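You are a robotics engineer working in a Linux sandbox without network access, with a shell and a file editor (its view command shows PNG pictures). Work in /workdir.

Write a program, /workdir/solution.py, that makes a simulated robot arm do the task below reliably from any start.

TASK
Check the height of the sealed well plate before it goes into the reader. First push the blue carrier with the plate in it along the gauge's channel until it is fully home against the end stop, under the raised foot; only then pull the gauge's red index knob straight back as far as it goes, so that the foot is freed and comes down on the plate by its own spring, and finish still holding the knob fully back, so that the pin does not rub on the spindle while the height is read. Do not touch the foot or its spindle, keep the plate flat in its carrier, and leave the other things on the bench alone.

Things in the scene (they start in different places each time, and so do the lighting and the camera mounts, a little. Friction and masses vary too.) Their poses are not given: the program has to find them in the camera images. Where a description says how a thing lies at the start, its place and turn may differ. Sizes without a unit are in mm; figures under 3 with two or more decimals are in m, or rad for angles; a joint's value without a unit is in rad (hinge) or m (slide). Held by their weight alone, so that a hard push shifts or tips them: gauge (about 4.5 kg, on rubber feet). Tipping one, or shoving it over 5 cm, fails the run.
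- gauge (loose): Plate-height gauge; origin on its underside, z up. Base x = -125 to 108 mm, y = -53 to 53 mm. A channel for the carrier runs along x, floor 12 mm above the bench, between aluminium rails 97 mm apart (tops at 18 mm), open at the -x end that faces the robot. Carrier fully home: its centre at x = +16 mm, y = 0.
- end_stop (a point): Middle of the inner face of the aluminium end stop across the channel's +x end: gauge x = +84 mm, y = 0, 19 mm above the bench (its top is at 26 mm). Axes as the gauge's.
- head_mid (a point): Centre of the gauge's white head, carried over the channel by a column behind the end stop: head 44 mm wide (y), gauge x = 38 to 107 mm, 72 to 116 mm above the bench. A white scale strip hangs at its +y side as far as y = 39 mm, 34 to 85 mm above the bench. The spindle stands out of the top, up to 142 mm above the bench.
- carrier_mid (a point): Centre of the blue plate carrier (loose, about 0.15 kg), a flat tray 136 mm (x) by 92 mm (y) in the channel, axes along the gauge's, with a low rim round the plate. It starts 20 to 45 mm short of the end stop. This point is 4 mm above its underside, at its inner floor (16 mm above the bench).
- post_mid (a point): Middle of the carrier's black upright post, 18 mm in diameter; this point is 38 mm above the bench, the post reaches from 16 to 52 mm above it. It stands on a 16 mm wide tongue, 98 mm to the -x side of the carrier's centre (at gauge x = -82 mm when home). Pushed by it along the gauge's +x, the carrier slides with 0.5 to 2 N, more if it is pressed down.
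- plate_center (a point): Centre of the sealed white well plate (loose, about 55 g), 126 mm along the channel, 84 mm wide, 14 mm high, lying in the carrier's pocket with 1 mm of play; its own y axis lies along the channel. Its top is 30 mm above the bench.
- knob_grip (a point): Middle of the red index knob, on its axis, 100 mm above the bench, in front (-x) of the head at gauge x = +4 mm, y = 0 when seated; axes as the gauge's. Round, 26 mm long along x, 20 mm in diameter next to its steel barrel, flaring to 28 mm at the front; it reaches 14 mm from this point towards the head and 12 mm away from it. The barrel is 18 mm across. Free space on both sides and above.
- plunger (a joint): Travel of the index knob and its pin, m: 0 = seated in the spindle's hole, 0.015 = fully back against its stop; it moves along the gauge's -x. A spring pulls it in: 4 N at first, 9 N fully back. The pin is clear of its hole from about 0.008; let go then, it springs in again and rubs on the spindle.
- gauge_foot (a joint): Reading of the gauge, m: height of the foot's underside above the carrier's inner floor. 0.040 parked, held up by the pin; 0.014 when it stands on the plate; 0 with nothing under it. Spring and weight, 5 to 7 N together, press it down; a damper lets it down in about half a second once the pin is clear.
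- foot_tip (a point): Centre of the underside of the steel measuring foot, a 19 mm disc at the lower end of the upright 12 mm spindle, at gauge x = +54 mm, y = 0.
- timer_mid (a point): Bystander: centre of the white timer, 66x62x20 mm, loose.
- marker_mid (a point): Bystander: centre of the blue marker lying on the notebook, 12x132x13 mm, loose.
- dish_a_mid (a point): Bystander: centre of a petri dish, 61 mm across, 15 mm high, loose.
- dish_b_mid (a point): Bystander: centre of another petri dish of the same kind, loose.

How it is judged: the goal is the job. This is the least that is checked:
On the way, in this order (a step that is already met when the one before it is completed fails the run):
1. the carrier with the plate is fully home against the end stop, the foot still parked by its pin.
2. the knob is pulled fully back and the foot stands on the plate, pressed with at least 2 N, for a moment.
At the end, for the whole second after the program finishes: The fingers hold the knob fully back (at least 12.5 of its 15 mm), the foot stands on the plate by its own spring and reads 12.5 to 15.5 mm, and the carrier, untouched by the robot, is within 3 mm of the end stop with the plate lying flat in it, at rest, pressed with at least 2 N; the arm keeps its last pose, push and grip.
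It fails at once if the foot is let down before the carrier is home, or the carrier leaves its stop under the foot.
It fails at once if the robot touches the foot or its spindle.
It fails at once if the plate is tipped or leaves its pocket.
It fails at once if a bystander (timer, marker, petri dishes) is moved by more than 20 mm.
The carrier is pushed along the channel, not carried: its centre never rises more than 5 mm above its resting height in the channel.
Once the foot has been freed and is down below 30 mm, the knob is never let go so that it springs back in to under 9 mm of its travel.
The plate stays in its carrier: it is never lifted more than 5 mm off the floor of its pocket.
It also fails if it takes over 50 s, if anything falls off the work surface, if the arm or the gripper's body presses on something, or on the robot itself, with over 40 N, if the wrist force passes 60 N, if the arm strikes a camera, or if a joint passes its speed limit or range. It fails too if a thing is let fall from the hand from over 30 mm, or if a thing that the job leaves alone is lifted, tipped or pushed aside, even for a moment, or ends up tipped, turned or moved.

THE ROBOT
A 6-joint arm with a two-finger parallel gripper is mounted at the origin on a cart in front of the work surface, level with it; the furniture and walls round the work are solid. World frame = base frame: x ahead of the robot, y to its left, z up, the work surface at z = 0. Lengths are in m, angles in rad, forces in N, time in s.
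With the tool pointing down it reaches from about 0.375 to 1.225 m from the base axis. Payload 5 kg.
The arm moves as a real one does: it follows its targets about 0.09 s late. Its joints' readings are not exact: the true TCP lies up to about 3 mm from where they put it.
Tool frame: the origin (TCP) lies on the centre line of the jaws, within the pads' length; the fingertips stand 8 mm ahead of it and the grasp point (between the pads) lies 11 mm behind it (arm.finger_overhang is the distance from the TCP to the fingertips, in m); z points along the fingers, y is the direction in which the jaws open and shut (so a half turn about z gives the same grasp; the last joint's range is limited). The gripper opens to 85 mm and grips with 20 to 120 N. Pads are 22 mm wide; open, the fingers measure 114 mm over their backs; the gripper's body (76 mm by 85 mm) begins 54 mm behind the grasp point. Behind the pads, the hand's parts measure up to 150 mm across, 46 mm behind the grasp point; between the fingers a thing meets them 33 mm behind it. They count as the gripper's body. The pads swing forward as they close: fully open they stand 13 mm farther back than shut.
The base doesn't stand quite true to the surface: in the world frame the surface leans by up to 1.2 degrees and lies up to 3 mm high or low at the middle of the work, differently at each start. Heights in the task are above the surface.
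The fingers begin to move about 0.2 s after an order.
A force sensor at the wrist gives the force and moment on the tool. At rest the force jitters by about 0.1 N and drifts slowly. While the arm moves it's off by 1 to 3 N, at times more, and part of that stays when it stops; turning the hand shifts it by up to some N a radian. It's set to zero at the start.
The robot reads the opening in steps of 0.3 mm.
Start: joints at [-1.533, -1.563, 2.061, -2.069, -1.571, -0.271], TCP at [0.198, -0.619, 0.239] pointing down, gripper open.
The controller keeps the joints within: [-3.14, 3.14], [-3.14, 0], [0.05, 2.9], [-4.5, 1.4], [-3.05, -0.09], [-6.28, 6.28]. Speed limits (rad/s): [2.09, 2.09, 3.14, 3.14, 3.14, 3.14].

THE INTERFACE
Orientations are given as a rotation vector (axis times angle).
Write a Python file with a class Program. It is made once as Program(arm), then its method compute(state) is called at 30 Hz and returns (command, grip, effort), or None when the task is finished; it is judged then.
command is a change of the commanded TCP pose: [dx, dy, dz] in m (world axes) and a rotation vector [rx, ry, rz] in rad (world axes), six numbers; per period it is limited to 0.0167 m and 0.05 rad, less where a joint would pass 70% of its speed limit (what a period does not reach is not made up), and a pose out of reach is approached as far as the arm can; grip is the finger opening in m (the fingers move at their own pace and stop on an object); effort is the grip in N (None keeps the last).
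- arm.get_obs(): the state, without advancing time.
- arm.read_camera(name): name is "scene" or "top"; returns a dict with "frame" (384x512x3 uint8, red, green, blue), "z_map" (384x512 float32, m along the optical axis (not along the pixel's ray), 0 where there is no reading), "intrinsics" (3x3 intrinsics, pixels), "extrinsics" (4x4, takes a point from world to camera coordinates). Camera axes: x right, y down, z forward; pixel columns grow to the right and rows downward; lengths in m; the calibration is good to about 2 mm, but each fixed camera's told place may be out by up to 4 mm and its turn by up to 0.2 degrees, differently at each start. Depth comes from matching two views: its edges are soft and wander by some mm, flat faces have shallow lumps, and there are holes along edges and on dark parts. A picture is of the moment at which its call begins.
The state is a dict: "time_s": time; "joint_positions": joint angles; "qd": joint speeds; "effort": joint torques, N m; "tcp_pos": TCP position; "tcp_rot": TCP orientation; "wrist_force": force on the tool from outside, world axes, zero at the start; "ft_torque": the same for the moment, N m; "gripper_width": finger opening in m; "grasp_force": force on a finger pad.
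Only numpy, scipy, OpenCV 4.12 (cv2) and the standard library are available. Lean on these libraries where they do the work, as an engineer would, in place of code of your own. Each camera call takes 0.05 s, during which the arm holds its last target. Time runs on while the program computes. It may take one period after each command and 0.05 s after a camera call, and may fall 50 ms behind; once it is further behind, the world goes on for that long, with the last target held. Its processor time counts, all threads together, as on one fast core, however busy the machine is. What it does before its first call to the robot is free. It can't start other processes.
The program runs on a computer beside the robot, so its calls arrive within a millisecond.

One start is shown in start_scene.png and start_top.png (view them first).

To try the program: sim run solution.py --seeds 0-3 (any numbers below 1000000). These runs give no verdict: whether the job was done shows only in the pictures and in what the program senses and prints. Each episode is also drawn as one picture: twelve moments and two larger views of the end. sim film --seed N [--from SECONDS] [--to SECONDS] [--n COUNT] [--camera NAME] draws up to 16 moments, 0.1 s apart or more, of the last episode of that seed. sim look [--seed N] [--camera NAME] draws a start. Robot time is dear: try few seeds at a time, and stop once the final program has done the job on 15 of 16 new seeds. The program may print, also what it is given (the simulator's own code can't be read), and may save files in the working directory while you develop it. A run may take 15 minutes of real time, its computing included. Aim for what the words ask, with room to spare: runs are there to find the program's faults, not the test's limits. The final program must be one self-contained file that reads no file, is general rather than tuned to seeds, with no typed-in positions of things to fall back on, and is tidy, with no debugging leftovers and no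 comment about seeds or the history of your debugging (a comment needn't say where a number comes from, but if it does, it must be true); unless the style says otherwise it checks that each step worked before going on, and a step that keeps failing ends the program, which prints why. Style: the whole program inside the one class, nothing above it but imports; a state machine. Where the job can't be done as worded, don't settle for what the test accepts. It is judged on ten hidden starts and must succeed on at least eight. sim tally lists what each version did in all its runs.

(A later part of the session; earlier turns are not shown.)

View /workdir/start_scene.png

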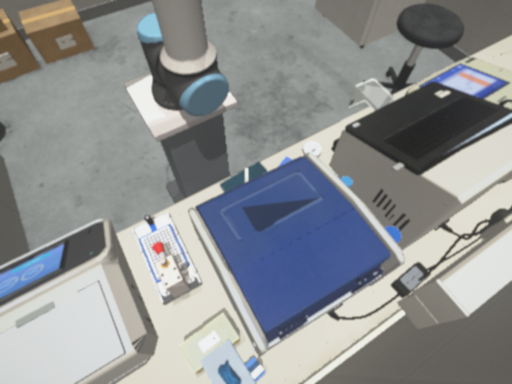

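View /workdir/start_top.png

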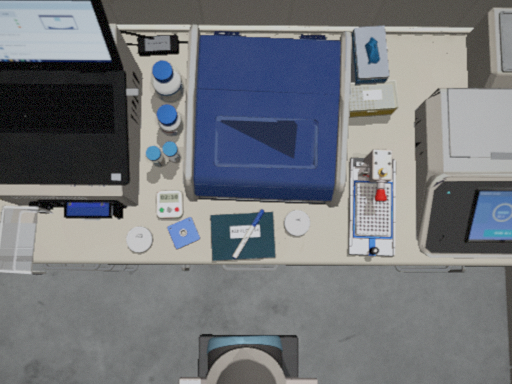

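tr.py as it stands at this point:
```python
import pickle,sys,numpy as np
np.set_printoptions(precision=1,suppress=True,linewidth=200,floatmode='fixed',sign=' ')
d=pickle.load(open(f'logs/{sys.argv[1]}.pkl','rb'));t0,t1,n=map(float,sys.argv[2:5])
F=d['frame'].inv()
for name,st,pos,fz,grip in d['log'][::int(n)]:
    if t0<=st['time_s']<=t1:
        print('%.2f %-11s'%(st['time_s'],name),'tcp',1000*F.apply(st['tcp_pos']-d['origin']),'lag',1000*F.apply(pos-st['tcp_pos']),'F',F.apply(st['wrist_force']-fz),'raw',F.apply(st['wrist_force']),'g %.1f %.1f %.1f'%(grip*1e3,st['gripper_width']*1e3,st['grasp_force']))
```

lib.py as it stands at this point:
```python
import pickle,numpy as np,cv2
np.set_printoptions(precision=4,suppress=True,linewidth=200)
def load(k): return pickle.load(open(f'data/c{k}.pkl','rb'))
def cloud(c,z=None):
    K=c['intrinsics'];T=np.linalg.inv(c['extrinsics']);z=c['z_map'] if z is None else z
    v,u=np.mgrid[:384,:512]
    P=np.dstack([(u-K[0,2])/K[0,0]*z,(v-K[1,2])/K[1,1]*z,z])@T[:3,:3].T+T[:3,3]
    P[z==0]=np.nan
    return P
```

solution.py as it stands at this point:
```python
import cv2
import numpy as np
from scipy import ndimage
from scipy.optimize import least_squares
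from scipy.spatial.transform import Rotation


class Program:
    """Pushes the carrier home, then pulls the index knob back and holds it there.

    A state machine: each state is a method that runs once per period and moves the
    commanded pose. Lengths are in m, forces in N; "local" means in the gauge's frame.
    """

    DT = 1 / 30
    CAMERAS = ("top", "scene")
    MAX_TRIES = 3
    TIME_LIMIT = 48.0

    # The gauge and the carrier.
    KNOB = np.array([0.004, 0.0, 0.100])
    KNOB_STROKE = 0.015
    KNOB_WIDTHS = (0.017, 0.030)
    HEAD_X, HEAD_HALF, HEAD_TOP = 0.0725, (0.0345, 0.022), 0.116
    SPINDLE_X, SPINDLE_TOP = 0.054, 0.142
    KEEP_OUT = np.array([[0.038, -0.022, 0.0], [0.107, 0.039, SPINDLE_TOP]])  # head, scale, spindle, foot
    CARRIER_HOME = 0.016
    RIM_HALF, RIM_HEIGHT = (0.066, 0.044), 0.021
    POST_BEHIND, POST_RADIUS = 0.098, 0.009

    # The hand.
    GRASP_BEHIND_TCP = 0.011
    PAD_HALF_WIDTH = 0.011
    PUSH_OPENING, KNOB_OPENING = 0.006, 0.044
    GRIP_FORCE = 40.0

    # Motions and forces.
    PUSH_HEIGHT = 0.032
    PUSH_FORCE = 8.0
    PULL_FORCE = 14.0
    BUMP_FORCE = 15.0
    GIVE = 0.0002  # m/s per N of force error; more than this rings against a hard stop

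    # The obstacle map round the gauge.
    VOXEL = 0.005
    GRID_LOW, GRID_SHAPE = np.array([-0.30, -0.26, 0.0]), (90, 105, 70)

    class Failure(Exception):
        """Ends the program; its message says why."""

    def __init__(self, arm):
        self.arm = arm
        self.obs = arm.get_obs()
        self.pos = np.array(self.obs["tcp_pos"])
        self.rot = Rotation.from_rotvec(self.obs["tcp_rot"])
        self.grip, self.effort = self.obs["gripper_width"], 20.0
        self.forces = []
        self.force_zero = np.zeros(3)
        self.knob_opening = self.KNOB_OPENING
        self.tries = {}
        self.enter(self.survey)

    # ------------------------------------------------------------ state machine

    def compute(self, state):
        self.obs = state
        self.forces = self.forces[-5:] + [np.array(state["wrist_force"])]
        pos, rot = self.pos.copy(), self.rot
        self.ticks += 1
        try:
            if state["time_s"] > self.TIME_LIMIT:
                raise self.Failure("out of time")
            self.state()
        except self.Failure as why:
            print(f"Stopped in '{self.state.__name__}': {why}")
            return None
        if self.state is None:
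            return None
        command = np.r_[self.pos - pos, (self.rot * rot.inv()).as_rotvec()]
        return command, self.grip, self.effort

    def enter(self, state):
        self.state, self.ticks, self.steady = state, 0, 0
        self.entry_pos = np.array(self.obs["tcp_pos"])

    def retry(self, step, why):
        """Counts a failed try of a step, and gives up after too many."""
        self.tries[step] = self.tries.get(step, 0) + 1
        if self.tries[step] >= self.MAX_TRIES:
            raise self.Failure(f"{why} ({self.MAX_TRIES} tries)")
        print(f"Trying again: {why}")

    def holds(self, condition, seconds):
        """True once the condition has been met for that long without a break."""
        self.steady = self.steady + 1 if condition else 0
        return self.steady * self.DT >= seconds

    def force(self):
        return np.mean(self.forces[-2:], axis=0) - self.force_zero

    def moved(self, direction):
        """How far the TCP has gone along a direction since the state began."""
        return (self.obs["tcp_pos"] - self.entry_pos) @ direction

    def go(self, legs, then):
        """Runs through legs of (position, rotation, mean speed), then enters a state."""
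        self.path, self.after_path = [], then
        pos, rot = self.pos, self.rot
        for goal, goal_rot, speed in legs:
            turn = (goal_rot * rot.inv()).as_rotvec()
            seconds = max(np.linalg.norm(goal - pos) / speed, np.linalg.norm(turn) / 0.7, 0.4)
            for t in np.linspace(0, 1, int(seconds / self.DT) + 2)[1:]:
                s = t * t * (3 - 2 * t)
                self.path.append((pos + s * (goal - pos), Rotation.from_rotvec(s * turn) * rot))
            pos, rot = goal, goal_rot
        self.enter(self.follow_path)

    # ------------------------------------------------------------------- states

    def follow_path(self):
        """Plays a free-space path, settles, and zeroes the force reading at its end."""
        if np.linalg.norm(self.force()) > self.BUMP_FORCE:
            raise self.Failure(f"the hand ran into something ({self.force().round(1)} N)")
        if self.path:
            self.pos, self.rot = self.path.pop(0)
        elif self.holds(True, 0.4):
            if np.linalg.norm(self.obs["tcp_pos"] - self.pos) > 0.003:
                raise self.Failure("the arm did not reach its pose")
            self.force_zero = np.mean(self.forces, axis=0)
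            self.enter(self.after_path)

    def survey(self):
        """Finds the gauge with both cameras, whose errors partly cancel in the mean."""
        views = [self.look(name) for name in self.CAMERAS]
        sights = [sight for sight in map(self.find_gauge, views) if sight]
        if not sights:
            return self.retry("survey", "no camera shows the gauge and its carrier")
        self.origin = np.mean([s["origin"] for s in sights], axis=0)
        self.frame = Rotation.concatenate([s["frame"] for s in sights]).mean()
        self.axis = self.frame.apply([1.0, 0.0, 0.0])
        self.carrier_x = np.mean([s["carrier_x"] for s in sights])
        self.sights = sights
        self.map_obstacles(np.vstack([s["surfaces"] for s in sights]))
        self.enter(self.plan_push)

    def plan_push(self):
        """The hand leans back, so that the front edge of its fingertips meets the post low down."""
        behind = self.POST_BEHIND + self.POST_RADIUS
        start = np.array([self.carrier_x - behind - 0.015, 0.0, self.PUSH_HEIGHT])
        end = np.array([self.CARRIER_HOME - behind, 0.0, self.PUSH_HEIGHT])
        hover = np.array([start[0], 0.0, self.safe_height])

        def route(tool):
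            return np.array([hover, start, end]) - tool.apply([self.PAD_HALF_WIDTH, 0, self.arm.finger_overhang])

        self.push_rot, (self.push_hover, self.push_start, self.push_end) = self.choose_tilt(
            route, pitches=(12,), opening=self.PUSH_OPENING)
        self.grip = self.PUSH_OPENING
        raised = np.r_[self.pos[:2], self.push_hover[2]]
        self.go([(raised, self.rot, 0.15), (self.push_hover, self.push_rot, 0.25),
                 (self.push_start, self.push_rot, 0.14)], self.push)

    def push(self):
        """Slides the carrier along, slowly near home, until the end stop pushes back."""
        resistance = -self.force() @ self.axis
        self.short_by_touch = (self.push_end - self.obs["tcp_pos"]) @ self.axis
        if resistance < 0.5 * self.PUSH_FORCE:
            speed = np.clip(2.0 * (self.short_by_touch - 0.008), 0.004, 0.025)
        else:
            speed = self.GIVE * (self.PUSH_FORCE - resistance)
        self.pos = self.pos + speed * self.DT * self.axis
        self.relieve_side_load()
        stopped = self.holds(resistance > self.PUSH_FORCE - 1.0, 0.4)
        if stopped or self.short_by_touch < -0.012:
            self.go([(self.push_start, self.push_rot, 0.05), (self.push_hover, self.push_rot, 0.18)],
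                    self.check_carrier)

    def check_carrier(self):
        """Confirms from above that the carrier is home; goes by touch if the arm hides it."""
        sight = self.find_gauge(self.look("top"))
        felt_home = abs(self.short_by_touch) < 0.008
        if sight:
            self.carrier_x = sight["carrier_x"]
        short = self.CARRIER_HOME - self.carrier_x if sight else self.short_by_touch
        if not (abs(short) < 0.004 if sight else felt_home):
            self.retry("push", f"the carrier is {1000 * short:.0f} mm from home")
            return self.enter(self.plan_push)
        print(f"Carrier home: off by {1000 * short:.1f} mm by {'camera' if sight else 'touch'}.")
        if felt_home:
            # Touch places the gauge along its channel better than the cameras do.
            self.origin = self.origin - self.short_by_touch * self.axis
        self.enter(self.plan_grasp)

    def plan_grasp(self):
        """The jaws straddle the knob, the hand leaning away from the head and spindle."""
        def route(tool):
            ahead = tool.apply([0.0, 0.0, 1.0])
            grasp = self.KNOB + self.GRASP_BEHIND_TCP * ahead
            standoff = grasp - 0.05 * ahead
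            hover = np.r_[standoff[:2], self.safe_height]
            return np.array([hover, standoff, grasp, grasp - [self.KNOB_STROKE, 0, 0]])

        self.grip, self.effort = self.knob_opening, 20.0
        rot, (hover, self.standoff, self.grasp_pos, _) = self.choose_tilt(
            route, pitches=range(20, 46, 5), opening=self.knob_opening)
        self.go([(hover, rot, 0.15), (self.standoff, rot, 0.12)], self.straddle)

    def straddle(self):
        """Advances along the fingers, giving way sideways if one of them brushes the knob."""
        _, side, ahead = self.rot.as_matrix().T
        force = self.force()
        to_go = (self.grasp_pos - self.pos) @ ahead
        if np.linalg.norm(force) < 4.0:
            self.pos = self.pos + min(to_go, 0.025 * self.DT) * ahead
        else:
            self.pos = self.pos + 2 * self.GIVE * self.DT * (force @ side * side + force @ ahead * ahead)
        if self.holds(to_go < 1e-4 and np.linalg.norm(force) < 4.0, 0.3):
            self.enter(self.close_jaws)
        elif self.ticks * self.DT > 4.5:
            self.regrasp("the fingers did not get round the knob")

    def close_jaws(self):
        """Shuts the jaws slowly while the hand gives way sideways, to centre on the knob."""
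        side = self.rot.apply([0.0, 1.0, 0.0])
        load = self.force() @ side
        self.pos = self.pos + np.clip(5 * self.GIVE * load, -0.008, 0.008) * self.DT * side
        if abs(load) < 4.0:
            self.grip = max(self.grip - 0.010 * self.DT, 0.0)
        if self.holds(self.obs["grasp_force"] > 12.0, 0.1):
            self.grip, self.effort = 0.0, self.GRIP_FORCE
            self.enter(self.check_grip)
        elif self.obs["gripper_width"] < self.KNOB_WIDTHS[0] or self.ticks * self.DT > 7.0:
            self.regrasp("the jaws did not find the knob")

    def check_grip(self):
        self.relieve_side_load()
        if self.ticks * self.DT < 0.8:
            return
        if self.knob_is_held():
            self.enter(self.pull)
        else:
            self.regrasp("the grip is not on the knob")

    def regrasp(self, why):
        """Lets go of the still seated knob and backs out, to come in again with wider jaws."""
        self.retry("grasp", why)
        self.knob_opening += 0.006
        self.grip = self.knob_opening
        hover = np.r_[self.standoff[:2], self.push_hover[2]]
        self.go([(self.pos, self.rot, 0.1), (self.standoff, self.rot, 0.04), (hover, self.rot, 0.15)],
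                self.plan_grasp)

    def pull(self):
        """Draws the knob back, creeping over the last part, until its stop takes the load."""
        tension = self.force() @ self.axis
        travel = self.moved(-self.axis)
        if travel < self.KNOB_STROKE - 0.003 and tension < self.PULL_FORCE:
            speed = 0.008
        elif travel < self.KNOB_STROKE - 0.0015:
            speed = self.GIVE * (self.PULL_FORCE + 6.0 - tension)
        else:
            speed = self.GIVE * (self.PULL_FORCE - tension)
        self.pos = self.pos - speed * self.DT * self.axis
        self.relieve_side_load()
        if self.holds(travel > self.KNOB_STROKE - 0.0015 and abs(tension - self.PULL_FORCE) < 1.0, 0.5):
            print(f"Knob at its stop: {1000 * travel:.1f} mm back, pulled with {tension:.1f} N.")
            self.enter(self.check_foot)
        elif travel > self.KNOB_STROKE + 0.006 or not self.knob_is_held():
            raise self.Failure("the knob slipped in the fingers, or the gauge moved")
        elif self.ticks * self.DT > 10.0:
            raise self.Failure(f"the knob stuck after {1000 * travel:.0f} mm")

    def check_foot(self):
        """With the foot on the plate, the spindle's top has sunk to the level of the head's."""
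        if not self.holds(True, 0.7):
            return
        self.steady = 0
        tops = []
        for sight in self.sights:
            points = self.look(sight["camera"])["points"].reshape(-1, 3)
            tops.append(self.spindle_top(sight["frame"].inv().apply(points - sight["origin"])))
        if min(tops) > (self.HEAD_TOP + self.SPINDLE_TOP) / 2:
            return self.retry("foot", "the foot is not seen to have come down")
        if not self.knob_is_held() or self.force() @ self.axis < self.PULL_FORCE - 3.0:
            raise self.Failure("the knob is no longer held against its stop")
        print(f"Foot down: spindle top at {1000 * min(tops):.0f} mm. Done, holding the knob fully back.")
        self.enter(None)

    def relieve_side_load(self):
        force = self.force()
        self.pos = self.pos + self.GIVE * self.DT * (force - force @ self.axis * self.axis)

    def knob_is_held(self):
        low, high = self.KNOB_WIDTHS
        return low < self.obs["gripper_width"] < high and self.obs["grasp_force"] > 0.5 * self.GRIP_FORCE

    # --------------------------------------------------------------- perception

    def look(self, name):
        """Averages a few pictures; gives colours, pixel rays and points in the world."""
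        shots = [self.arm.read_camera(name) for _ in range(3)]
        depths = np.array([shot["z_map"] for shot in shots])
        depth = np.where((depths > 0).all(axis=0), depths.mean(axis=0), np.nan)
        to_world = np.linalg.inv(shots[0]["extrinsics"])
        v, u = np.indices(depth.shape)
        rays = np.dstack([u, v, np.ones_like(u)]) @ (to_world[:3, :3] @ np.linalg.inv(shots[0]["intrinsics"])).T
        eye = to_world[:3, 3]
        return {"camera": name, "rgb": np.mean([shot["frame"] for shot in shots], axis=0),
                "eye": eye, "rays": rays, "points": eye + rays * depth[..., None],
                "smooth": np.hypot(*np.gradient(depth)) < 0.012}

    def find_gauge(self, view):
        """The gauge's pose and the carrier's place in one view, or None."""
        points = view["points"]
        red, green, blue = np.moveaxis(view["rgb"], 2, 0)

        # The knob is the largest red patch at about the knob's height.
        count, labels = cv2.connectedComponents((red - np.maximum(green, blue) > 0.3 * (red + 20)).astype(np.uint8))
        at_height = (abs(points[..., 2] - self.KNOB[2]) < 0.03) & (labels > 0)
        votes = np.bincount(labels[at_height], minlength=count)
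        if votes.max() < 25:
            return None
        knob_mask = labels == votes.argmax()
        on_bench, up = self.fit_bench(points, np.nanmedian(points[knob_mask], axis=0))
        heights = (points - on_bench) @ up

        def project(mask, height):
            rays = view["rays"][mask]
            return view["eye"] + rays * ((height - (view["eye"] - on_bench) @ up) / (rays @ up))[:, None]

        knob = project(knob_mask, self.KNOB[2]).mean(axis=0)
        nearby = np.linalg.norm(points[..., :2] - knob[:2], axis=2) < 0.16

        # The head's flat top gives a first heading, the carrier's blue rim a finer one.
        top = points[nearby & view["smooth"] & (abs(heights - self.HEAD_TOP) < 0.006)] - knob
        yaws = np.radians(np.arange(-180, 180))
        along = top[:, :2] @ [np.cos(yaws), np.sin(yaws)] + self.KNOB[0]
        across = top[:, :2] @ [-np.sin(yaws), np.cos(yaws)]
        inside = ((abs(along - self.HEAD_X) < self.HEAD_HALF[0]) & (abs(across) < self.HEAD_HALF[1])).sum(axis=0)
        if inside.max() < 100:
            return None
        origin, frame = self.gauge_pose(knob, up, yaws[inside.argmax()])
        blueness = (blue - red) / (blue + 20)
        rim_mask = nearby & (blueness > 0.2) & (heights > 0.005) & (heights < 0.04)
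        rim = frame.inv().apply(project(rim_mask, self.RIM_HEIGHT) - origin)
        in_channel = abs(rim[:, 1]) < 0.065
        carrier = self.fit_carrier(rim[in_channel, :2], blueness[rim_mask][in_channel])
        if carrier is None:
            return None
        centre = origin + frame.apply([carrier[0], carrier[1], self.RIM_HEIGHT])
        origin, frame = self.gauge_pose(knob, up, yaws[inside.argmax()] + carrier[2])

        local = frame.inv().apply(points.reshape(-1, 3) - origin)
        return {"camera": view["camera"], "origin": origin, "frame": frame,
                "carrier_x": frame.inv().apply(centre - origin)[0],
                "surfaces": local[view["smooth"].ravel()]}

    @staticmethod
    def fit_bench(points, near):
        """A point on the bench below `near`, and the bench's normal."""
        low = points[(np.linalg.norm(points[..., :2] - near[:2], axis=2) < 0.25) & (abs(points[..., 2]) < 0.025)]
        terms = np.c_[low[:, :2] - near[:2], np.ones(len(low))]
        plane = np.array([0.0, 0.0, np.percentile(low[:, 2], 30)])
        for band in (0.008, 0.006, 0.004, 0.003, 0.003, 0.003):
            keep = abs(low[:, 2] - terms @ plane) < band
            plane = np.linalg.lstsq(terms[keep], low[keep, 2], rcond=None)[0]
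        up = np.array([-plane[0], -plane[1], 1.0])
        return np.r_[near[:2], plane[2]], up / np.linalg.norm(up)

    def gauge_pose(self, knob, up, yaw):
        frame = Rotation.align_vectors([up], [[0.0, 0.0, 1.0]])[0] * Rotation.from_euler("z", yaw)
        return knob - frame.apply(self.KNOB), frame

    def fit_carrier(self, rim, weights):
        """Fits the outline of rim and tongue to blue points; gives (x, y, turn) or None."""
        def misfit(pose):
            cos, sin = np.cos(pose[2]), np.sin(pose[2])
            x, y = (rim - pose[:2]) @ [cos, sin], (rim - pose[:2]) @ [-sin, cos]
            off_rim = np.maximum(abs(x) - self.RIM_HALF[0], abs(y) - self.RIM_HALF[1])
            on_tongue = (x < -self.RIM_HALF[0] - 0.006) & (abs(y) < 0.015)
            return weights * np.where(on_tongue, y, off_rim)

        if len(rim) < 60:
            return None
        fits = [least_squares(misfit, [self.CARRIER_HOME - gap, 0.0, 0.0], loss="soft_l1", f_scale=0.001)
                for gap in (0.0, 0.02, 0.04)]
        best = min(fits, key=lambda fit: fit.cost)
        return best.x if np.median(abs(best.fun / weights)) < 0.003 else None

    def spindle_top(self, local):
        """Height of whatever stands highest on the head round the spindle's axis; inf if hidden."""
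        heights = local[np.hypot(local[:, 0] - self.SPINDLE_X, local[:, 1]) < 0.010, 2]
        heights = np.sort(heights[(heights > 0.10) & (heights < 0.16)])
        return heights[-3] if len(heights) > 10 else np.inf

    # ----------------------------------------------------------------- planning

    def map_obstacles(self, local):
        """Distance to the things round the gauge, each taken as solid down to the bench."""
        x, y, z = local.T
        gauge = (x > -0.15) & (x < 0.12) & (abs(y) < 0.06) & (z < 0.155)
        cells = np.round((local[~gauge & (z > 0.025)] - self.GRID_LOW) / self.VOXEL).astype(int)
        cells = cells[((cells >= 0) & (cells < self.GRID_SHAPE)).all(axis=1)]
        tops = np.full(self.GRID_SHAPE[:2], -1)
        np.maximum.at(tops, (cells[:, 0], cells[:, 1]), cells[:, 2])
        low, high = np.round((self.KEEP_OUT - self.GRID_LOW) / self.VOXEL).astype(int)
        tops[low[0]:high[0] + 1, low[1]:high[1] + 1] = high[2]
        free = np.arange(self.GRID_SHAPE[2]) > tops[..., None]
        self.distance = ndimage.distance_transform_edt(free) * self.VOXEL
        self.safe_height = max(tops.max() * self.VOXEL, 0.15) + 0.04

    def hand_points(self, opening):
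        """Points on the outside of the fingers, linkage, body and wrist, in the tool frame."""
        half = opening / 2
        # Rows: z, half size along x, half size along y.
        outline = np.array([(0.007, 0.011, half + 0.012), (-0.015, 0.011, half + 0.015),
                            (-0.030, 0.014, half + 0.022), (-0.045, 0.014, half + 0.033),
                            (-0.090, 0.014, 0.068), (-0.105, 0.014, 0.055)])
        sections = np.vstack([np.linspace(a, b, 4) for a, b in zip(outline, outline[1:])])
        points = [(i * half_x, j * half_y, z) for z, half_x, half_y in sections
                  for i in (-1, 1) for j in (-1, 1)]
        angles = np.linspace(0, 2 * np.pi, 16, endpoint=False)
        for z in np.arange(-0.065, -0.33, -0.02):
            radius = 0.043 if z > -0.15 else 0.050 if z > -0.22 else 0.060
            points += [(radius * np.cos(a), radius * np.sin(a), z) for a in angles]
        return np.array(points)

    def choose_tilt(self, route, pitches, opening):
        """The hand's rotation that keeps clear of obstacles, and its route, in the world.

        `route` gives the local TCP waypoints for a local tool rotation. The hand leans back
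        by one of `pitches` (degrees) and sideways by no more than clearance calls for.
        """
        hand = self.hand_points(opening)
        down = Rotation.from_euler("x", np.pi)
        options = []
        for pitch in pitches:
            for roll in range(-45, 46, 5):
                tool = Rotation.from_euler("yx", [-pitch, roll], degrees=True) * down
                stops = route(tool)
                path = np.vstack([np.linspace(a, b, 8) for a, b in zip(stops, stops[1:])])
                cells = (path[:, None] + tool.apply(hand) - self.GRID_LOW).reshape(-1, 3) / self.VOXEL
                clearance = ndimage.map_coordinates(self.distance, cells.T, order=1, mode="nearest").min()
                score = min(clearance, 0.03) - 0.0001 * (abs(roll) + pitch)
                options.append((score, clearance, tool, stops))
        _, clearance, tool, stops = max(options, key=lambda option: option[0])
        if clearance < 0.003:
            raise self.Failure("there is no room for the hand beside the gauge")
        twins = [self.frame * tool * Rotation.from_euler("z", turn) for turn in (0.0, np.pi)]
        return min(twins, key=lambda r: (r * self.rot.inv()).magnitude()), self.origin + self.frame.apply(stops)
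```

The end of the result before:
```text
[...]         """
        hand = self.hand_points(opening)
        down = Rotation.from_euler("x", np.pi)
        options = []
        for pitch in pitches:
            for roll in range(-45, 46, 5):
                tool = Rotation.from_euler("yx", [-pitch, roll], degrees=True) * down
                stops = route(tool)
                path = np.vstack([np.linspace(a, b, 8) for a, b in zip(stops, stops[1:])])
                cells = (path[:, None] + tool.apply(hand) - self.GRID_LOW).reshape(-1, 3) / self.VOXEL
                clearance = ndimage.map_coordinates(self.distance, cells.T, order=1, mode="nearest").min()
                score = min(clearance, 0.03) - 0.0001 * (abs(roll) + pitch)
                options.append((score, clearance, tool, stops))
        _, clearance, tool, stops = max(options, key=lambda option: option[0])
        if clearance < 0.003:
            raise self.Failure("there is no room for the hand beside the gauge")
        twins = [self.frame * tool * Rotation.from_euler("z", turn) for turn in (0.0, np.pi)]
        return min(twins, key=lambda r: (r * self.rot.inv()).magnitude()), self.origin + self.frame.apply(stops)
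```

```bash
cd /workdir; sim run solution.py --seeds 100-103
```

```text
seed 100: ran (29.2 s, 0.12 s of it while the program computed)
  peaks (forces smoothed over 0.04 s; joint_speed as a share of its limit): {'wrist_N': 13.52, 'joint_speed': 0.27}
  printed:
    Carrier home: off by 2.8 mm by camera.
    Knob at its stop: 15.4 mm back, pulled with 13.4 N.
    Foot down: spindle top at 118 mm. Done, holding the knob fully back.
seed 101: ran (27.82 s, 0.13 s of it while the program computed)
  peaks (forces smoothed over 0.04 s; joint_speed as a share of its limit): {'wrist_N': 13.59, 'joint_speed': 0.33}
  printed:
    Carrier home: off by 1.0 mm by camera.
    Knob at its stop: 15.5 mm back, pulled with 13.6 N.
    Foot down: spindle top at 119 mm. Done, holding the knob fully back.
seed 102: ran (28.87 s, 0.12 s of it while the program computed)
  peaks (forces smoothed over 0.04 s; joint_speed as a share of its limit): {'wrist_N': 13.78, 'joint_speed': 0.31}
  printed:
    Carrier home: off by 1.5 mm by camera.
    Knob at its stop: 15.5 mm back, pulled with 13.6 N.
    Foot down: spindle top at 119 mm. Done, holding the knob fully back.
seed 103: ran (27.75 s, 0.1 s of it while the program computed)
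  peaks (forces smoothed over 0.04 s; joint_speed as a share of its limit): {'wrist_N': 13.58, 'joint_speed': 0.28}
  printed:
    Carrier home: off by 1.8 mm by camera.
    Knob at its stop: 15.5 mm back, pulled with 13.6 N.
    Foot down: spindle top at 119 mm. Done, holding the knob fully back.
seed 100 drawn, picture: /workdir/pics/film_14_100.png
seed 101 drawn, picture: /workdir/pics/film_14_101.png
seed 102 drawn, picture: /workdir/pics/film_14_102.png
seed 103 drawn, picture: /workdir/pics/film_14_103.png
4 run
```

```bash
cd /workdir; cat solution.py dev_tail.py > dev.py; sim run dev.py --seeds 100 | tail -14; ls -t logs
```

```text
      t=5.1 push
      t=13.9 check_carrier
    Carrier home: off by 2.8 mm by camera.
      t=14.1 plan_grasp
      t=16.8 straddle
      t=19.1 close_jaws
      t=21.2 check_grip
      t=22.0 pull
    Knob at its stop: 15.4 mm back, pulled with 13.4 N.
      t=26.9 check_foot
    Foot down: spindle top at 118 mm. Done, holding the knob fully back.
      log 5598_2664 end 27.6
seed 100 drawn, picture: /workdir/pics/film_15_100.png
1 run
5598_2664.pkl
5684_2891.pkl
5677_3075.pkl
5567_2426.pkl
5629_2582.pkl
```

```bash
cd /workdir; python3 tr.py 5598_2664 9 11.6 6 | cut -c1-140; cat > rect.py <<'E'
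from lib import *
import solution,itertools,sys
class Arm:
    finger_overhang=0.008
    def __init__(s,st,sh): s.st=st; s.it=itertools.cycle(sh)
    def get_obs(s): return s.st
    def read_camera(s,n): return next(s.it)
rows=[]
for tag in ('5598_2664','5677_3075','5567_2426'):
    d=pickle.load(open(f'logs/{tag}.pkl','rb'));row=[]
    for stn in('survey','check_carrier'):
        sh=[c for s,n,c in d['shots'] if s==stn and n=='top'][:3]
        p=solution.Program(Arm(d['log'][0][1],sh));v=p.look('top');s=p.find_gauge(v)
        print(tag,stn,s['carrier_x'],s['origin'],s['frame'].as_euler('xyz',degrees=True))
        X,Y=np.meshgrid(np.arange(-0.15,0.12,0.0003),np.arange(0.08,-0.08,-0.0003))
        W=s['origin']+s['frame'].apply(np.c_[X.ravel(),Y.ravel(),np.full(X.size,0.021)])
        E=sh[0]['extrinsics'];C=W@E[:3,:3].T+E[:3,3];U=C@sh[0]['intrinsics'].T;U=(U[:,:2]/U[:,2:]).reshape(*X.shape,2).astype(np.float32)
        im=cv2.remap(v['rgb'].astype(np.uint8)[...,::-1],U[...,0],U[...,1],cv2.INTER_CUBIC)
        px=lambda x,y:(int((x+0.15)/0.0003),int((0.08-y)/0.0003))
        cx=s['carrier_x'];cv2.rectangle(im,px(cx-.068,.046),px(cx+.068,-.046),(0,255,0));cv2.rectangle(im,px(-.125,.053),px(.108,-.053),(0,0,255));cv2.line(im,px(.084,.07),px(.084,-.07),(255,0,255))
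        row.append(im)
    rows.append(np.hstack(row))
cv2.imwrite('pics/all.png',np.vstack(rows))
E
python3 rect.py
```

View /workdir/pics/all.png

```text
9.02 push        tcp [-104.3   -0.0   37.5] lag [ 0.5 -0.0  0.0] F [-1.2  0.0  0.3] raw [-1.2  0.4  0.6] g 6.0 5.8 0.6
9.22 push        tcp [-103.8    0.1   37.3] lag [ 0.5 -0.1  0.2] F [-5.0  0.5  2.4] raw [-5.0  0.9  2.7] g 6.0 5.8 2.4
9.42 push        tcp [-103.6    0.2   37.3] lag [ 0.5 -0.2  0.4] F [-6.6  0.7  3.0] raw [-6.6  1.0  3.3] g 6.0 5.8 2.9
9.62 push        tcp [-103.6    0.2   37.4] lag [ 0.5 -0.2  0.4] F [-6.3  0.7  2.1] raw [-6.3  1.1  2.4] g 6.0 5.8 2.9
9.82 push        tcp [-103.6    0.3   37.4] lag [ 0.6 -0.2  0.4] F [-6.4  0.8  1.8] raw [-6.4  1.1  2.1] g 6.0 5.8 2.9
10.02 push        tcp [-103.6    0.3   37.5] lag [ 0.6 -0.2  0.4] F [-6.4  0.9  1.4] raw [-6.4  1.2  1.7] g 6.0 5.8 2.9
10.22 push        tcp [-103.5    0.4   37.5] lag [ 0.6 -0.3  0.5] F [-6.6  0.9  1.1] raw [-6.6  1.2  1.4] g 6.0 5.8 3.0
10.42 push        tcp [-103.5    0.4   37.5] lag [ 0.6 -0.3  0.5] F [-6.9  0.9  0.9] raw [-6.9  1.2  1.3] g 6.0 5.8 3.0
10.62 push        tcp [-103.5    0.4   37.6] lag [ 0.6 -0.3  0.5] F [-6.9  1.0  0.8] raw [-7.0  1.4  1.1] g 6.0 5.8 3.1
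10.82 push        tcp [-103.5    0.5   37.5] lag [ 0.7 -0.3  0.5] F [-6.9  0.9  0.7] raw [-6.9  1.3  1.0] g 6.0 5.8 3.1
11.02 push        tcp [-103.4    0.5   37.6] lag [ 0.7 -0.3  0.5] F [-7.4  1.0  0.6] raw [-7.5  1.4  0.9] g 6.0 5.8 3.2
11.22 push        tcp [-103.4    0.6   37.6] lag [ 0.7 -0.3  0.5] F [-7.2  1.1  0.4] raw [-7.2  1.4  0.7] g 6.0 5.8 3.2
11.42 follow_path tcp [-103.9    0.5   37.7] lag [-3.1 -0.3  0.3] F [-2.2  0.4 -0.5] raw [-2.2  0.8 -0.1] g 6.0 5.8 1.1
5598_2664 survey -0.007462701337810622 [ 0.5589 -0.2704 -0.0049] [ -0.5313   0.7157 -19.5497]
5598_2664 check_carrier 0.013222853100209797 [ 0.5591 -0.2703 -0.0052] [ -0.3833   0.5646 -19.1698]
5677_3075 survey -0.022606661186146154 [ 0.5666 -0.3049 -0.0021] [-0.1055  1.2069  3.7182]
5677_3075 check_carrier 0.014734039197108941 [ 0.5663 -0.3053 -0.002 ] [-0.232   1.4569  3.8372]
5567_2426 survey -0.029588742999056807 [ 0.5562 -0.2422 -0.0086] [  0.9196   0.4823 -13.567 ]
5567_2426 check_carrier 0.014135712160516655 [ 0.5559 -0.2424 -0.0088] [  0.9892   0.5038 -13.3644]
```

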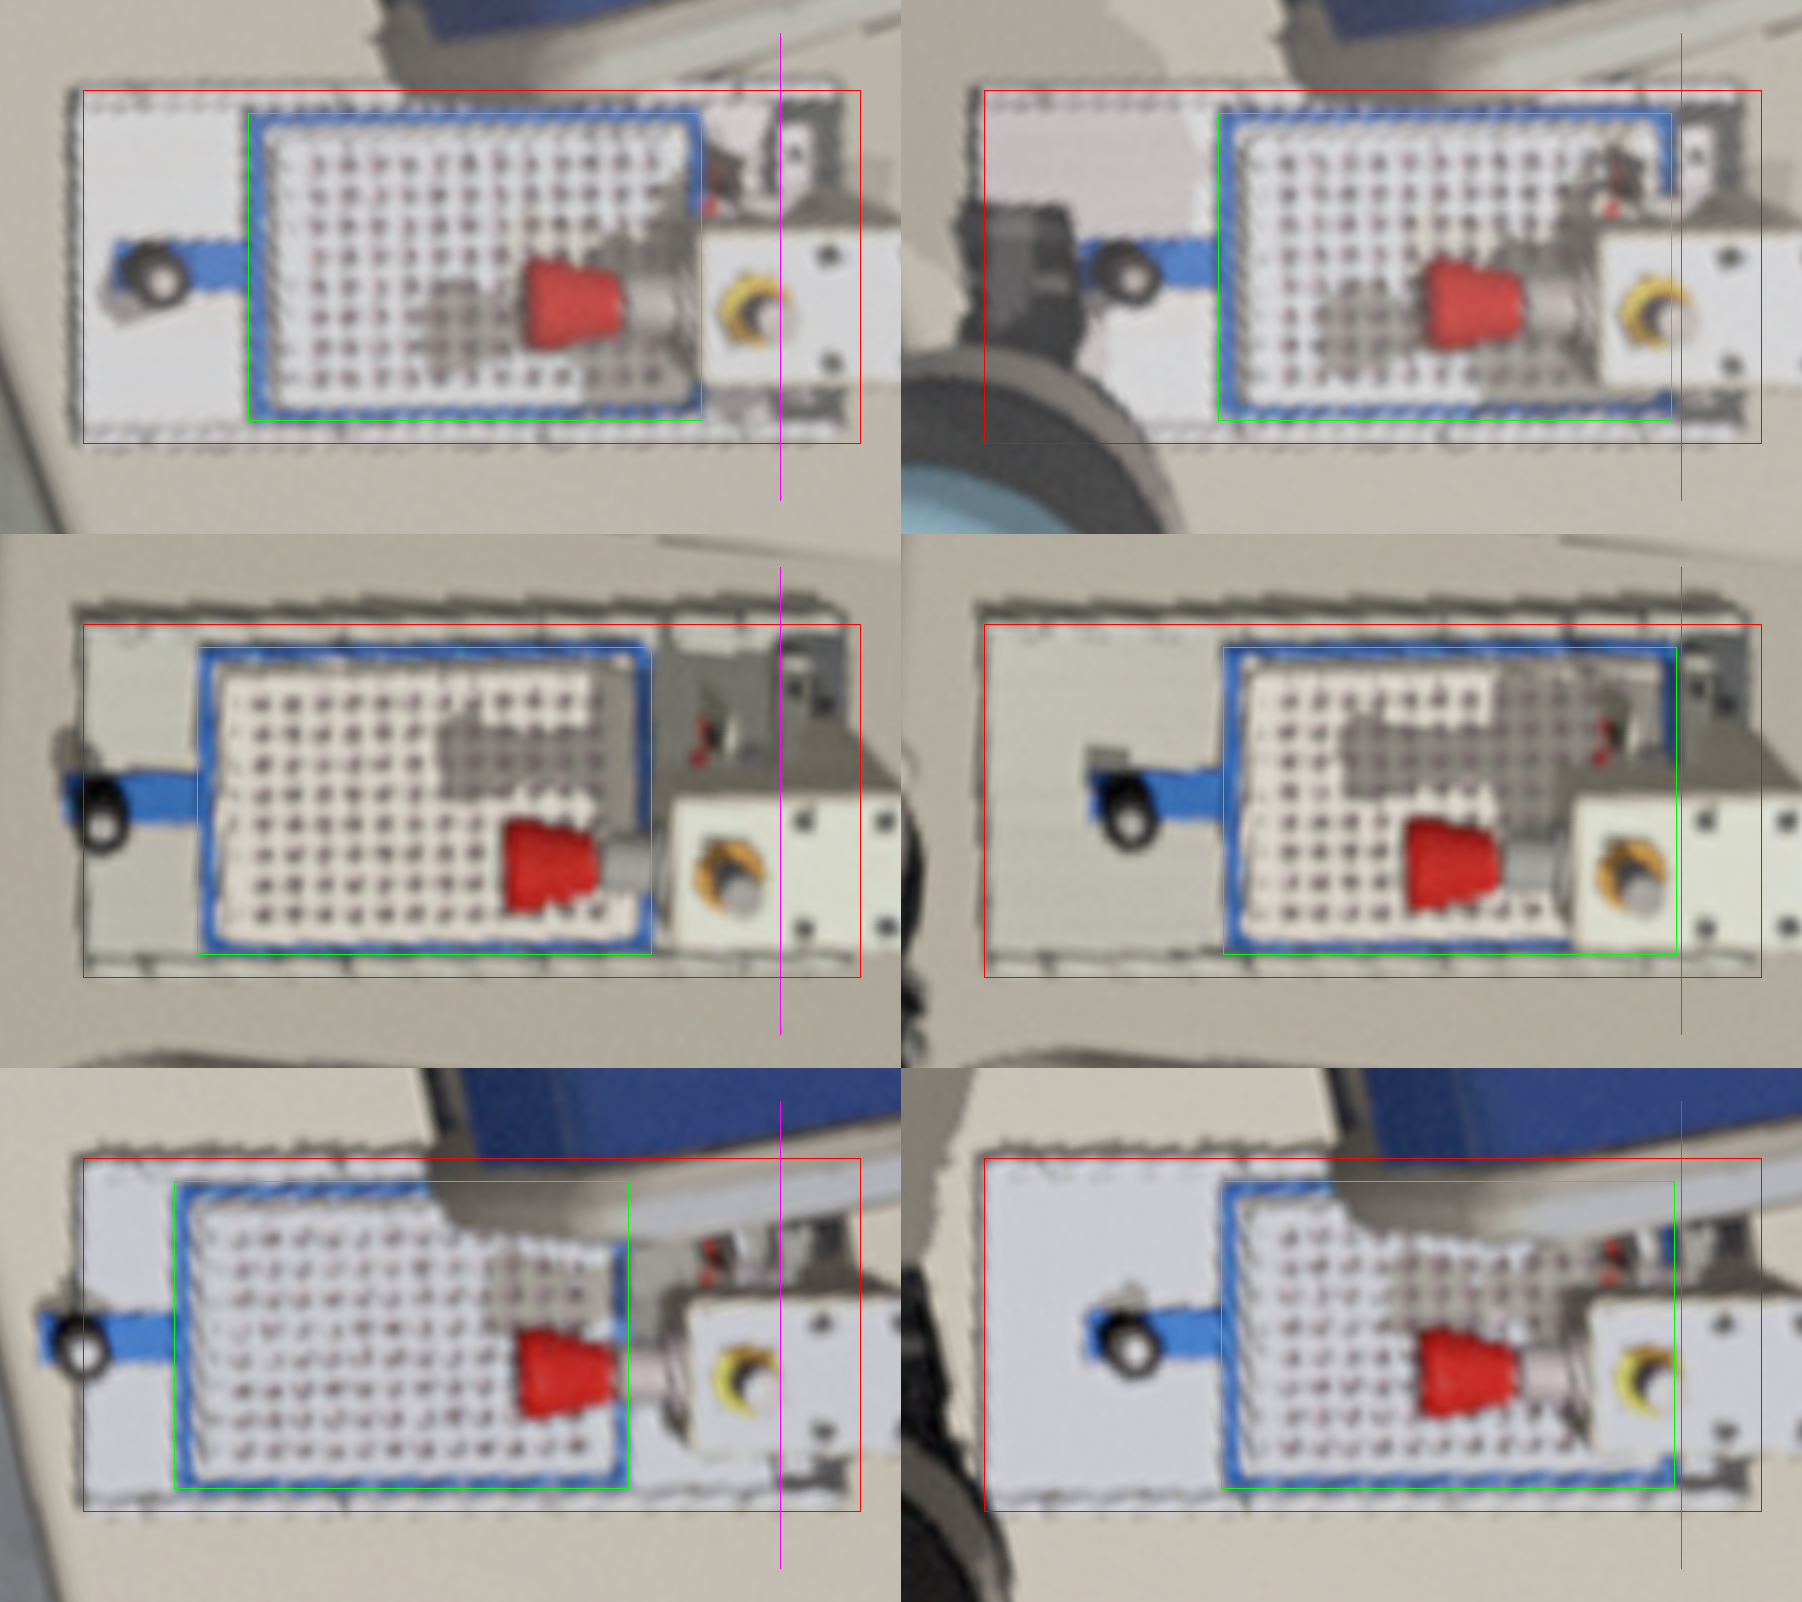

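```bash
cd /workdir; python3 - <<'E'
s=open('solution.py').read()
s=s.replace("""        if not (abs(short) < 0.004 if sight else felt_home):
""","""        # From above, a carrier that is home reads about 2 mm short.
        home = abs(short - 0.002) < 0.003 if sight else felt_home
        if not home:
""")
s=s.replace("""print(f"Carrier home: off by {1000 * short:.1f} mm by {'camera' if sight else 'touch'}.")""","""print(f"Carrier home ({'camera' if sight else 'touch'} reads {1000 * short:.1f} mm short).")""")
open('solution.py','w').write(s)
E
sim run solution.py --seeds 104-107 | grep -v drawn; sim run solution.py --seeds 108-111
```

```text
seed 104: ran (30.7 s, 0.12 s of it while the program computed)
  peaks (forces smoothed over 0.04 s; joint_speed as a share of its limit): {'wrist_N': 13.19, 'joint_speed': 0.26}
  printed:
    Carrier home (camera reads 2.2 mm short).
    Knob at its stop: 15.4 mm back, pulled with 13.5 N.
    Foot down: spindle top at 118 mm. Done, holding the knob fully back.
seed 105: ran (28.57 s, 0.12 s of it while the program computed)
  peaks (forces smoothed over 0.04 s; joint_speed as a share of its limit): {'wrist_N': 13.46, 'joint_speed': 0.25}
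  printed:
    Carrier home (camera reads 1.5 mm short).
    Knob at its stop: 15.5 mm back, pulled with 13.3 N.
    Foot down: spindle top at 119 mm. Done, holding the knob fully back.
seed 106: ran (28.28 s, 0.1 s of it while the program computed)
  peaks (forces smoothed over 0.04 s; joint_speed as a share of its limit): {'wrist_N': 13.71, 'joint_speed': 0.27}
  printed:
    Carrier home (camera reads 1.1 mm short).
    Knob at its stop: 15.5 mm back, pulled with 13.5 N.
    Foot down: spindle top at 119 mm. Done, holding the knob fully back.
seed 107: ran (28.47 s, 0.12 s of it while the program computed)
  peaks (forces smoothed over 0.04 s; joint_speed as a share of its limit): {'wrist_N': 13.33, 'joint_speed': 0.24}
  printed:
    Carrier home (camera reads 1.5 mm short).
    Knob at its stop: 15.5 mm back, pulled with 13.5 N.
    Foot down: spindle top at 120 mm. Done, holding the knob fully back.
4 run
seed 108: ran (30.92 s, 0.14 s of it while the program computed)
  peaks (forces smoothed over 0.04 s; joint_speed as a share of its limit): {'wrist_N': 13.66, 'joint_speed': 0.32}
  printed:
    Carrier home (camera reads 2.7 mm short).
    Knob at its stop: 15.5 mm back, pulled with 13.4 N.
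    Foot down: spindle top at 121 mm. Done, holding the knob fully back.
seed 109: ran (30.04 s, 0.09 s of it while the program computed)
  peaks (forces smoothed over 0.04 s; joint_speed as a share of its limit): {'wrist_N': 13.31, 'joint_speed': 0.27}
  printed:
    Carrier home (camera reads 1.9 mm short).
    Knob at its stop: 15.5 mm back, pulled with 13.3 N.
    Foot down: spindle top at 120 mm. Done, holding the knob fully back.
seed 110: ran (30.31 s, 0.12 s of it while the program computed)
  peaks (forces smoothed over 0.04 s; joint_speed as a share of its limit): {'wrist_N': 13.41, 'joint_speed': 0.27}
  printed:
    Carrier home (camera reads 1.9 mm short).
    Knob at its stop: 15.4 mm back, pulled with 13.3 N.
    Foot down: spindle top at 120 mm. Done, holding the knob fully back.
seed 111: ran (29.11 s, 0.12 s of it while the program computed)
  peaks (forces smoothed over 0.04 s; joint_speed as a share of its limit): {'wrist_N': 13.49, 'joint_speed': 0.25}
  printed:
    Carrier home (camera reads 1.9 mm short).
    Knob at its stop: 15.5 mm back, pulled with 13.4 N.
    Foot down: spindle top at 120 mm. Done, holding the knob fully back.
seed 108 drawn, picture: /workdir/pics/film_23_108.png
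seed 109 drawn, picture: /workdir/pics/film_23_109.png
seed 110 drawn, picture: /workdir/pics/film_23_110.png
seed 111 drawn, picture: /workdir/pics/film_23_111.png
4 run
```

```bash
cd /workdir; sim run solution.py --seeds 112-115 | grep -v drawn; sim run solution.py --seeds 116-119 | grep -v drawn; python3 - <<'E'
import cv2,glob,numpy as np
t=[]
for s in range(104,120):
    im=cv2.imread(sorted(glob.glob(f'pics/film_*_{s}.png'))[-1])
    a=cv2.resize(im[805:985,370:520],None,fx=1.6,fy=1.6,interpolation=2);b=cv2.resize(im[885:1065,735:895],None,fx=1.6,fy=1.6,interpolation=2)
    c=np.hstack([a,b]);cv2.putText(c,str(s),(3,18),0,.6,(0,255,255),2);t.append(c)
cv2.imwrite('pics/all.png',np.vstack([np.hstack(t[i:i+4]) for i in range(0,16,4)]))
E
```

View /workdir/pics/all.png

```text
seed 112: ran (30.58 s, 0.13 s of it while the program computed)
  peaks (forces smoothed over 0.04 s; joint_speed as a share of its limit): {'wrist_N': 13.46, 'joint_speed': 0.28}
  printed:
    Carrier home (camera reads 2.0 mm short).
    Knob at its stop: 15.5 mm back, pulled with 13.5 N.
    Foot down: spindle top at 119 mm. Done, holding the knob fully back.
seed 113: ran (27.95 s, 0.13 s of it while the program computed)
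  peaks (forces smoothed over 0.04 s; joint_speed as a share of its limit): {'wrist_N': 13.48, 'joint_speed': 0.26}
  printed:
    Carrier home (camera reads 2.0 mm short).
    Knob at its stop: 15.4 mm back, pulled with 13.3 N.
    Foot down: spindle top at 120 mm. Done, holding the knob fully back.
seed 114: ran (31.47 s, 0.12 s of it while the program computed)
  peaks (forces smoothed over 0.04 s; joint_speed as a share of its limit): {'wrist_N': 13.3, 'joint_speed': 0.27}
  printed:
    Carrier home (camera reads 1.5 mm short).
    Knob at its stop: 15.4 mm back, pulled with 13.4 N.
    Foot down: spindle top at 120 mm. Done, holding the knob fully back.
seed 115: ran (30.16 s, 0.11 s of it while the program computed)
  peaks (forces smoothed over 0.04 s; joint_speed as a share of its limit): {'wrist_N': 13.46, 'joint_speed': 0.26}
  printed:
    Carrier home (camera reads 2.1 mm short).
    Knob at its stop: 15.5 mm back, pulled with 13.5 N.
    Foot down: spindle top at 119 mm. Done, holding the knob fully back.
4 run
seed 116: ran (28.25 s, 0.1 s of it while the program computed)
  peaks (forces smoothed over 0.04 s; joint_speed as a share of its limit): {'wrist_N': 13.87, 'joint_speed': 0.32}
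  printed:
    Carrier home (camera reads 2.1 mm short).
    Knob at its stop: 15.5 mm back, pulled with 13.6 N.
    Foot down: spindle top at 120 mm. Done, holding the knob fully back.
seed 117: ran (31.07 s, 0.12 s of it while the program computed)
  peaks (forces smoothed over 0.04 s; joint_speed as a share of its limit): {'wrist_N': 13.46, 'joint_speed': 0.3}
  printed:
    Carrier home (camera reads 1.6 mm short).
    Knob at its stop: 15.5 mm back, pulled with 13.4 N.
    Foot down: spindle top at 120 mm. Done, holding the knob fully back.
seed 118: ran (31.3 s, 0.12 s of it while the program computed)
  peaks (forces smoothed over 0.04 s; joint_speed as a share of its limit): {'wrist_N': 13.45, 'joint_speed': 0.32}
  printed:
    Carrier home (camera reads 1.7 mm short).
    Knob at its stop: 15.5 mm back, pulled with 13.5 N.
    Foot down: spindle top at 121 mm. Done, holding the knob fully back.
seed 119: ran (29.62 s, 0.13 s of it while the program computed)
  peaks (forces smoothed over 0.04 s; joint_speed as a share of its limit): {'wrist_N': 13.34, 'joint_speed': 0.34}
  printed:
    Carrier home (camera reads 2.1 mm short).
    Knob at its stop: 15.4 mm back, pulled with 13.3 N.
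    Foot down: spindle top at 120 mm. Done, holding the knob fully back.
4 run
```

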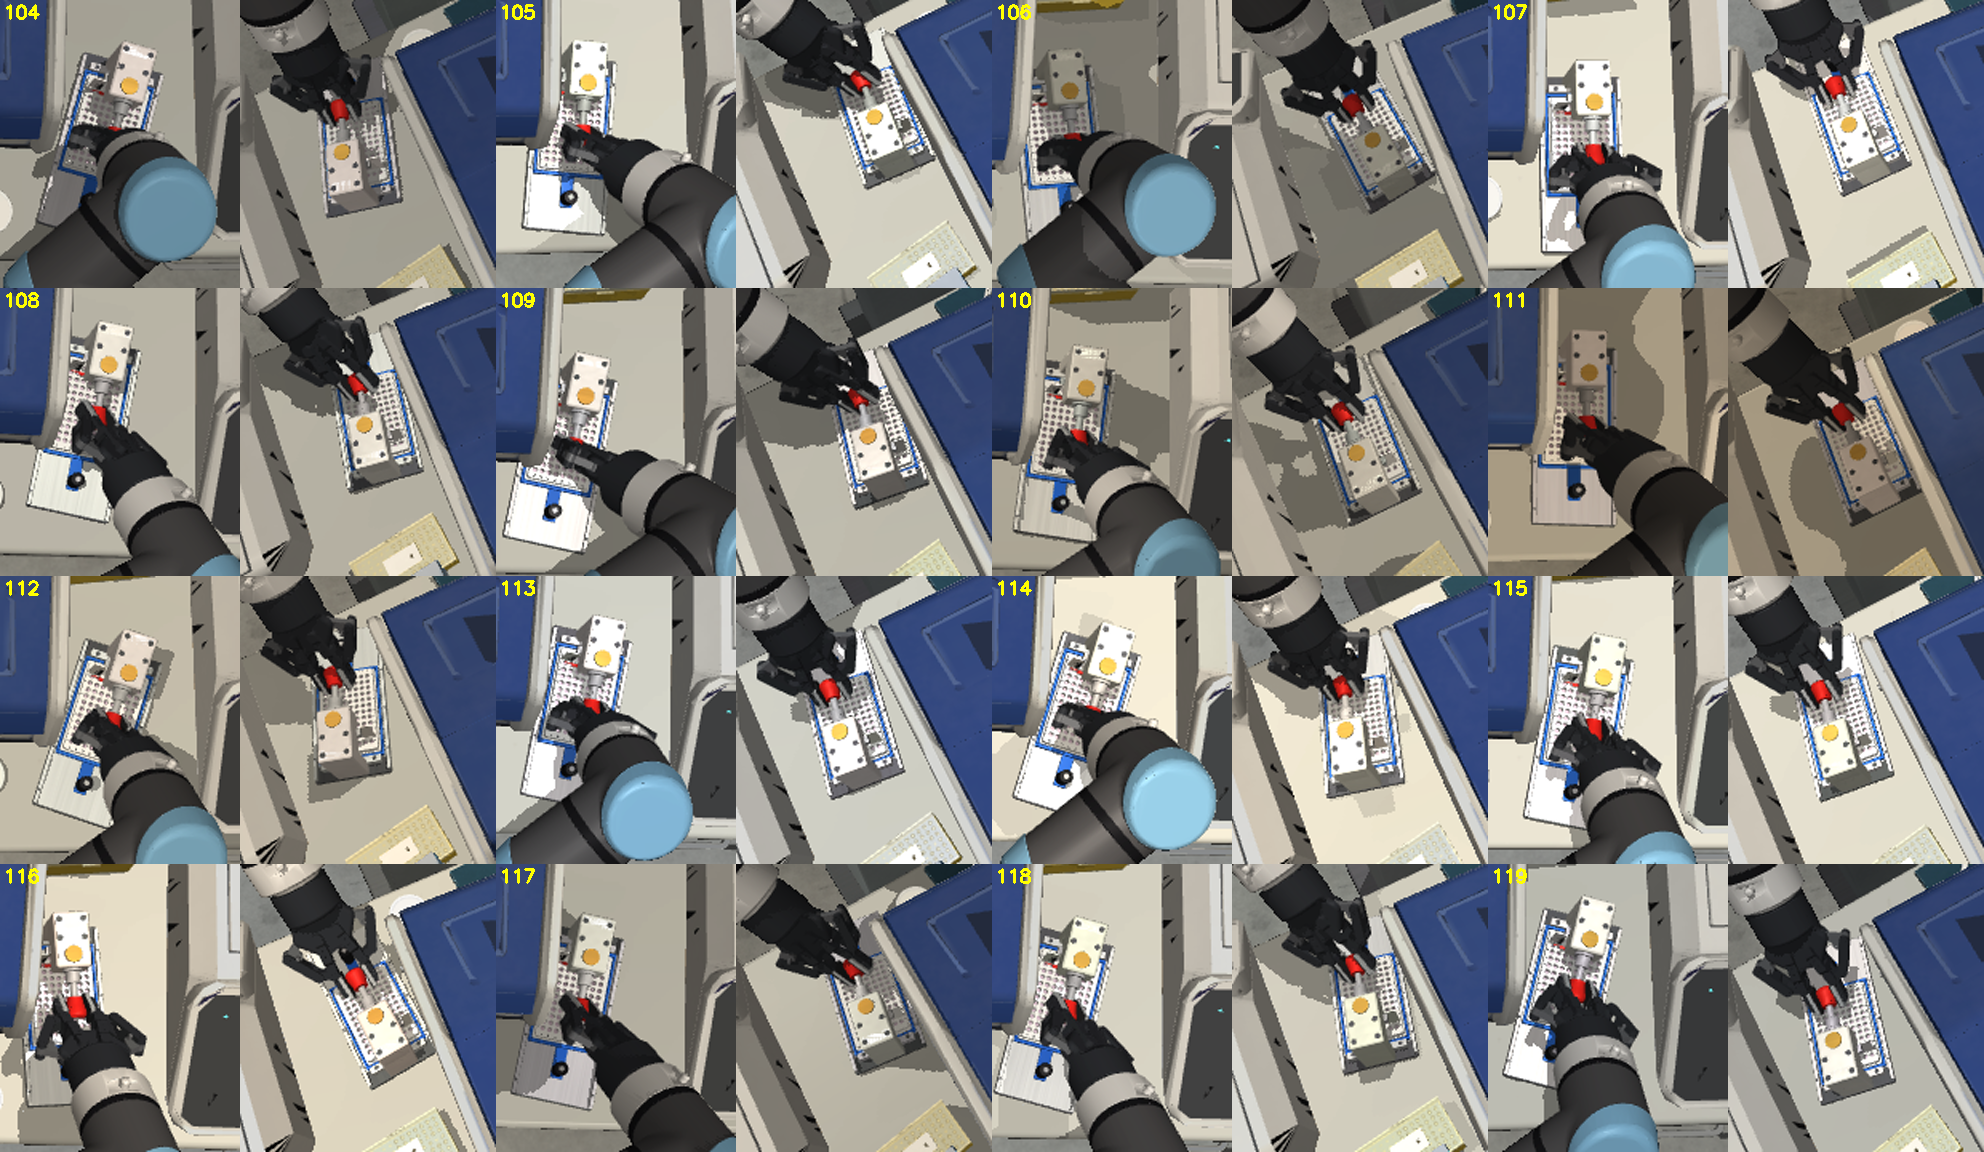

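```bash
cd /workdir; sim tally; grep -n -i "dbg\|seed\|open(" solution.py; mkdir -p dev; mv cap.py v.py lib.py per.py off*.py fk.py ik.py tr.py rect.py inj*.py dev.py dev_tail.py data logs dev/; rm -rf __pycache__; ls
```

```text
version 1, cap.py: 6 runs, on seeds 0-5; peak wrist force 0 N, highest fall 0 mm, largest shift of a thing to be left alone 0 mm
version 2, dev.py: 1 runs, on seeds 0; peak wrist force 20 N, highest fall 0 mm, largest shift of a thing to be left alone 0 mm
version 3, dev.py: 2 runs, on seeds 1,5; peak wrist force 14 N, highest fall 0 mm, largest shift of a thing to be left alone 0 mm
version 4, inj.py: 1 runs, on seeds 6; peak wrist force 13 N, highest fall 0 mm, largest shift of a thing to be left alone 0 mm
version 5, solution.py: 4 runs, on seeds 100-103; peak wrist force 14 N, highest fall 0 mm, largest shift of a thing to be left alone 0 mm
version 6, dev.py: 1 runs, on seeds 100; peak wrist force 14 N, highest fall 0 mm, largest shift of a thing to be left alone 0 mm
version 7, solution.py as it stands: 16 runs, on seeds 104-119; peak wrist force 14 N, highest fall 0 mm, largest shift of a thing to be left alone 0 mm
dev
pics
solution.py
start_scene.png
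start_top.png
```

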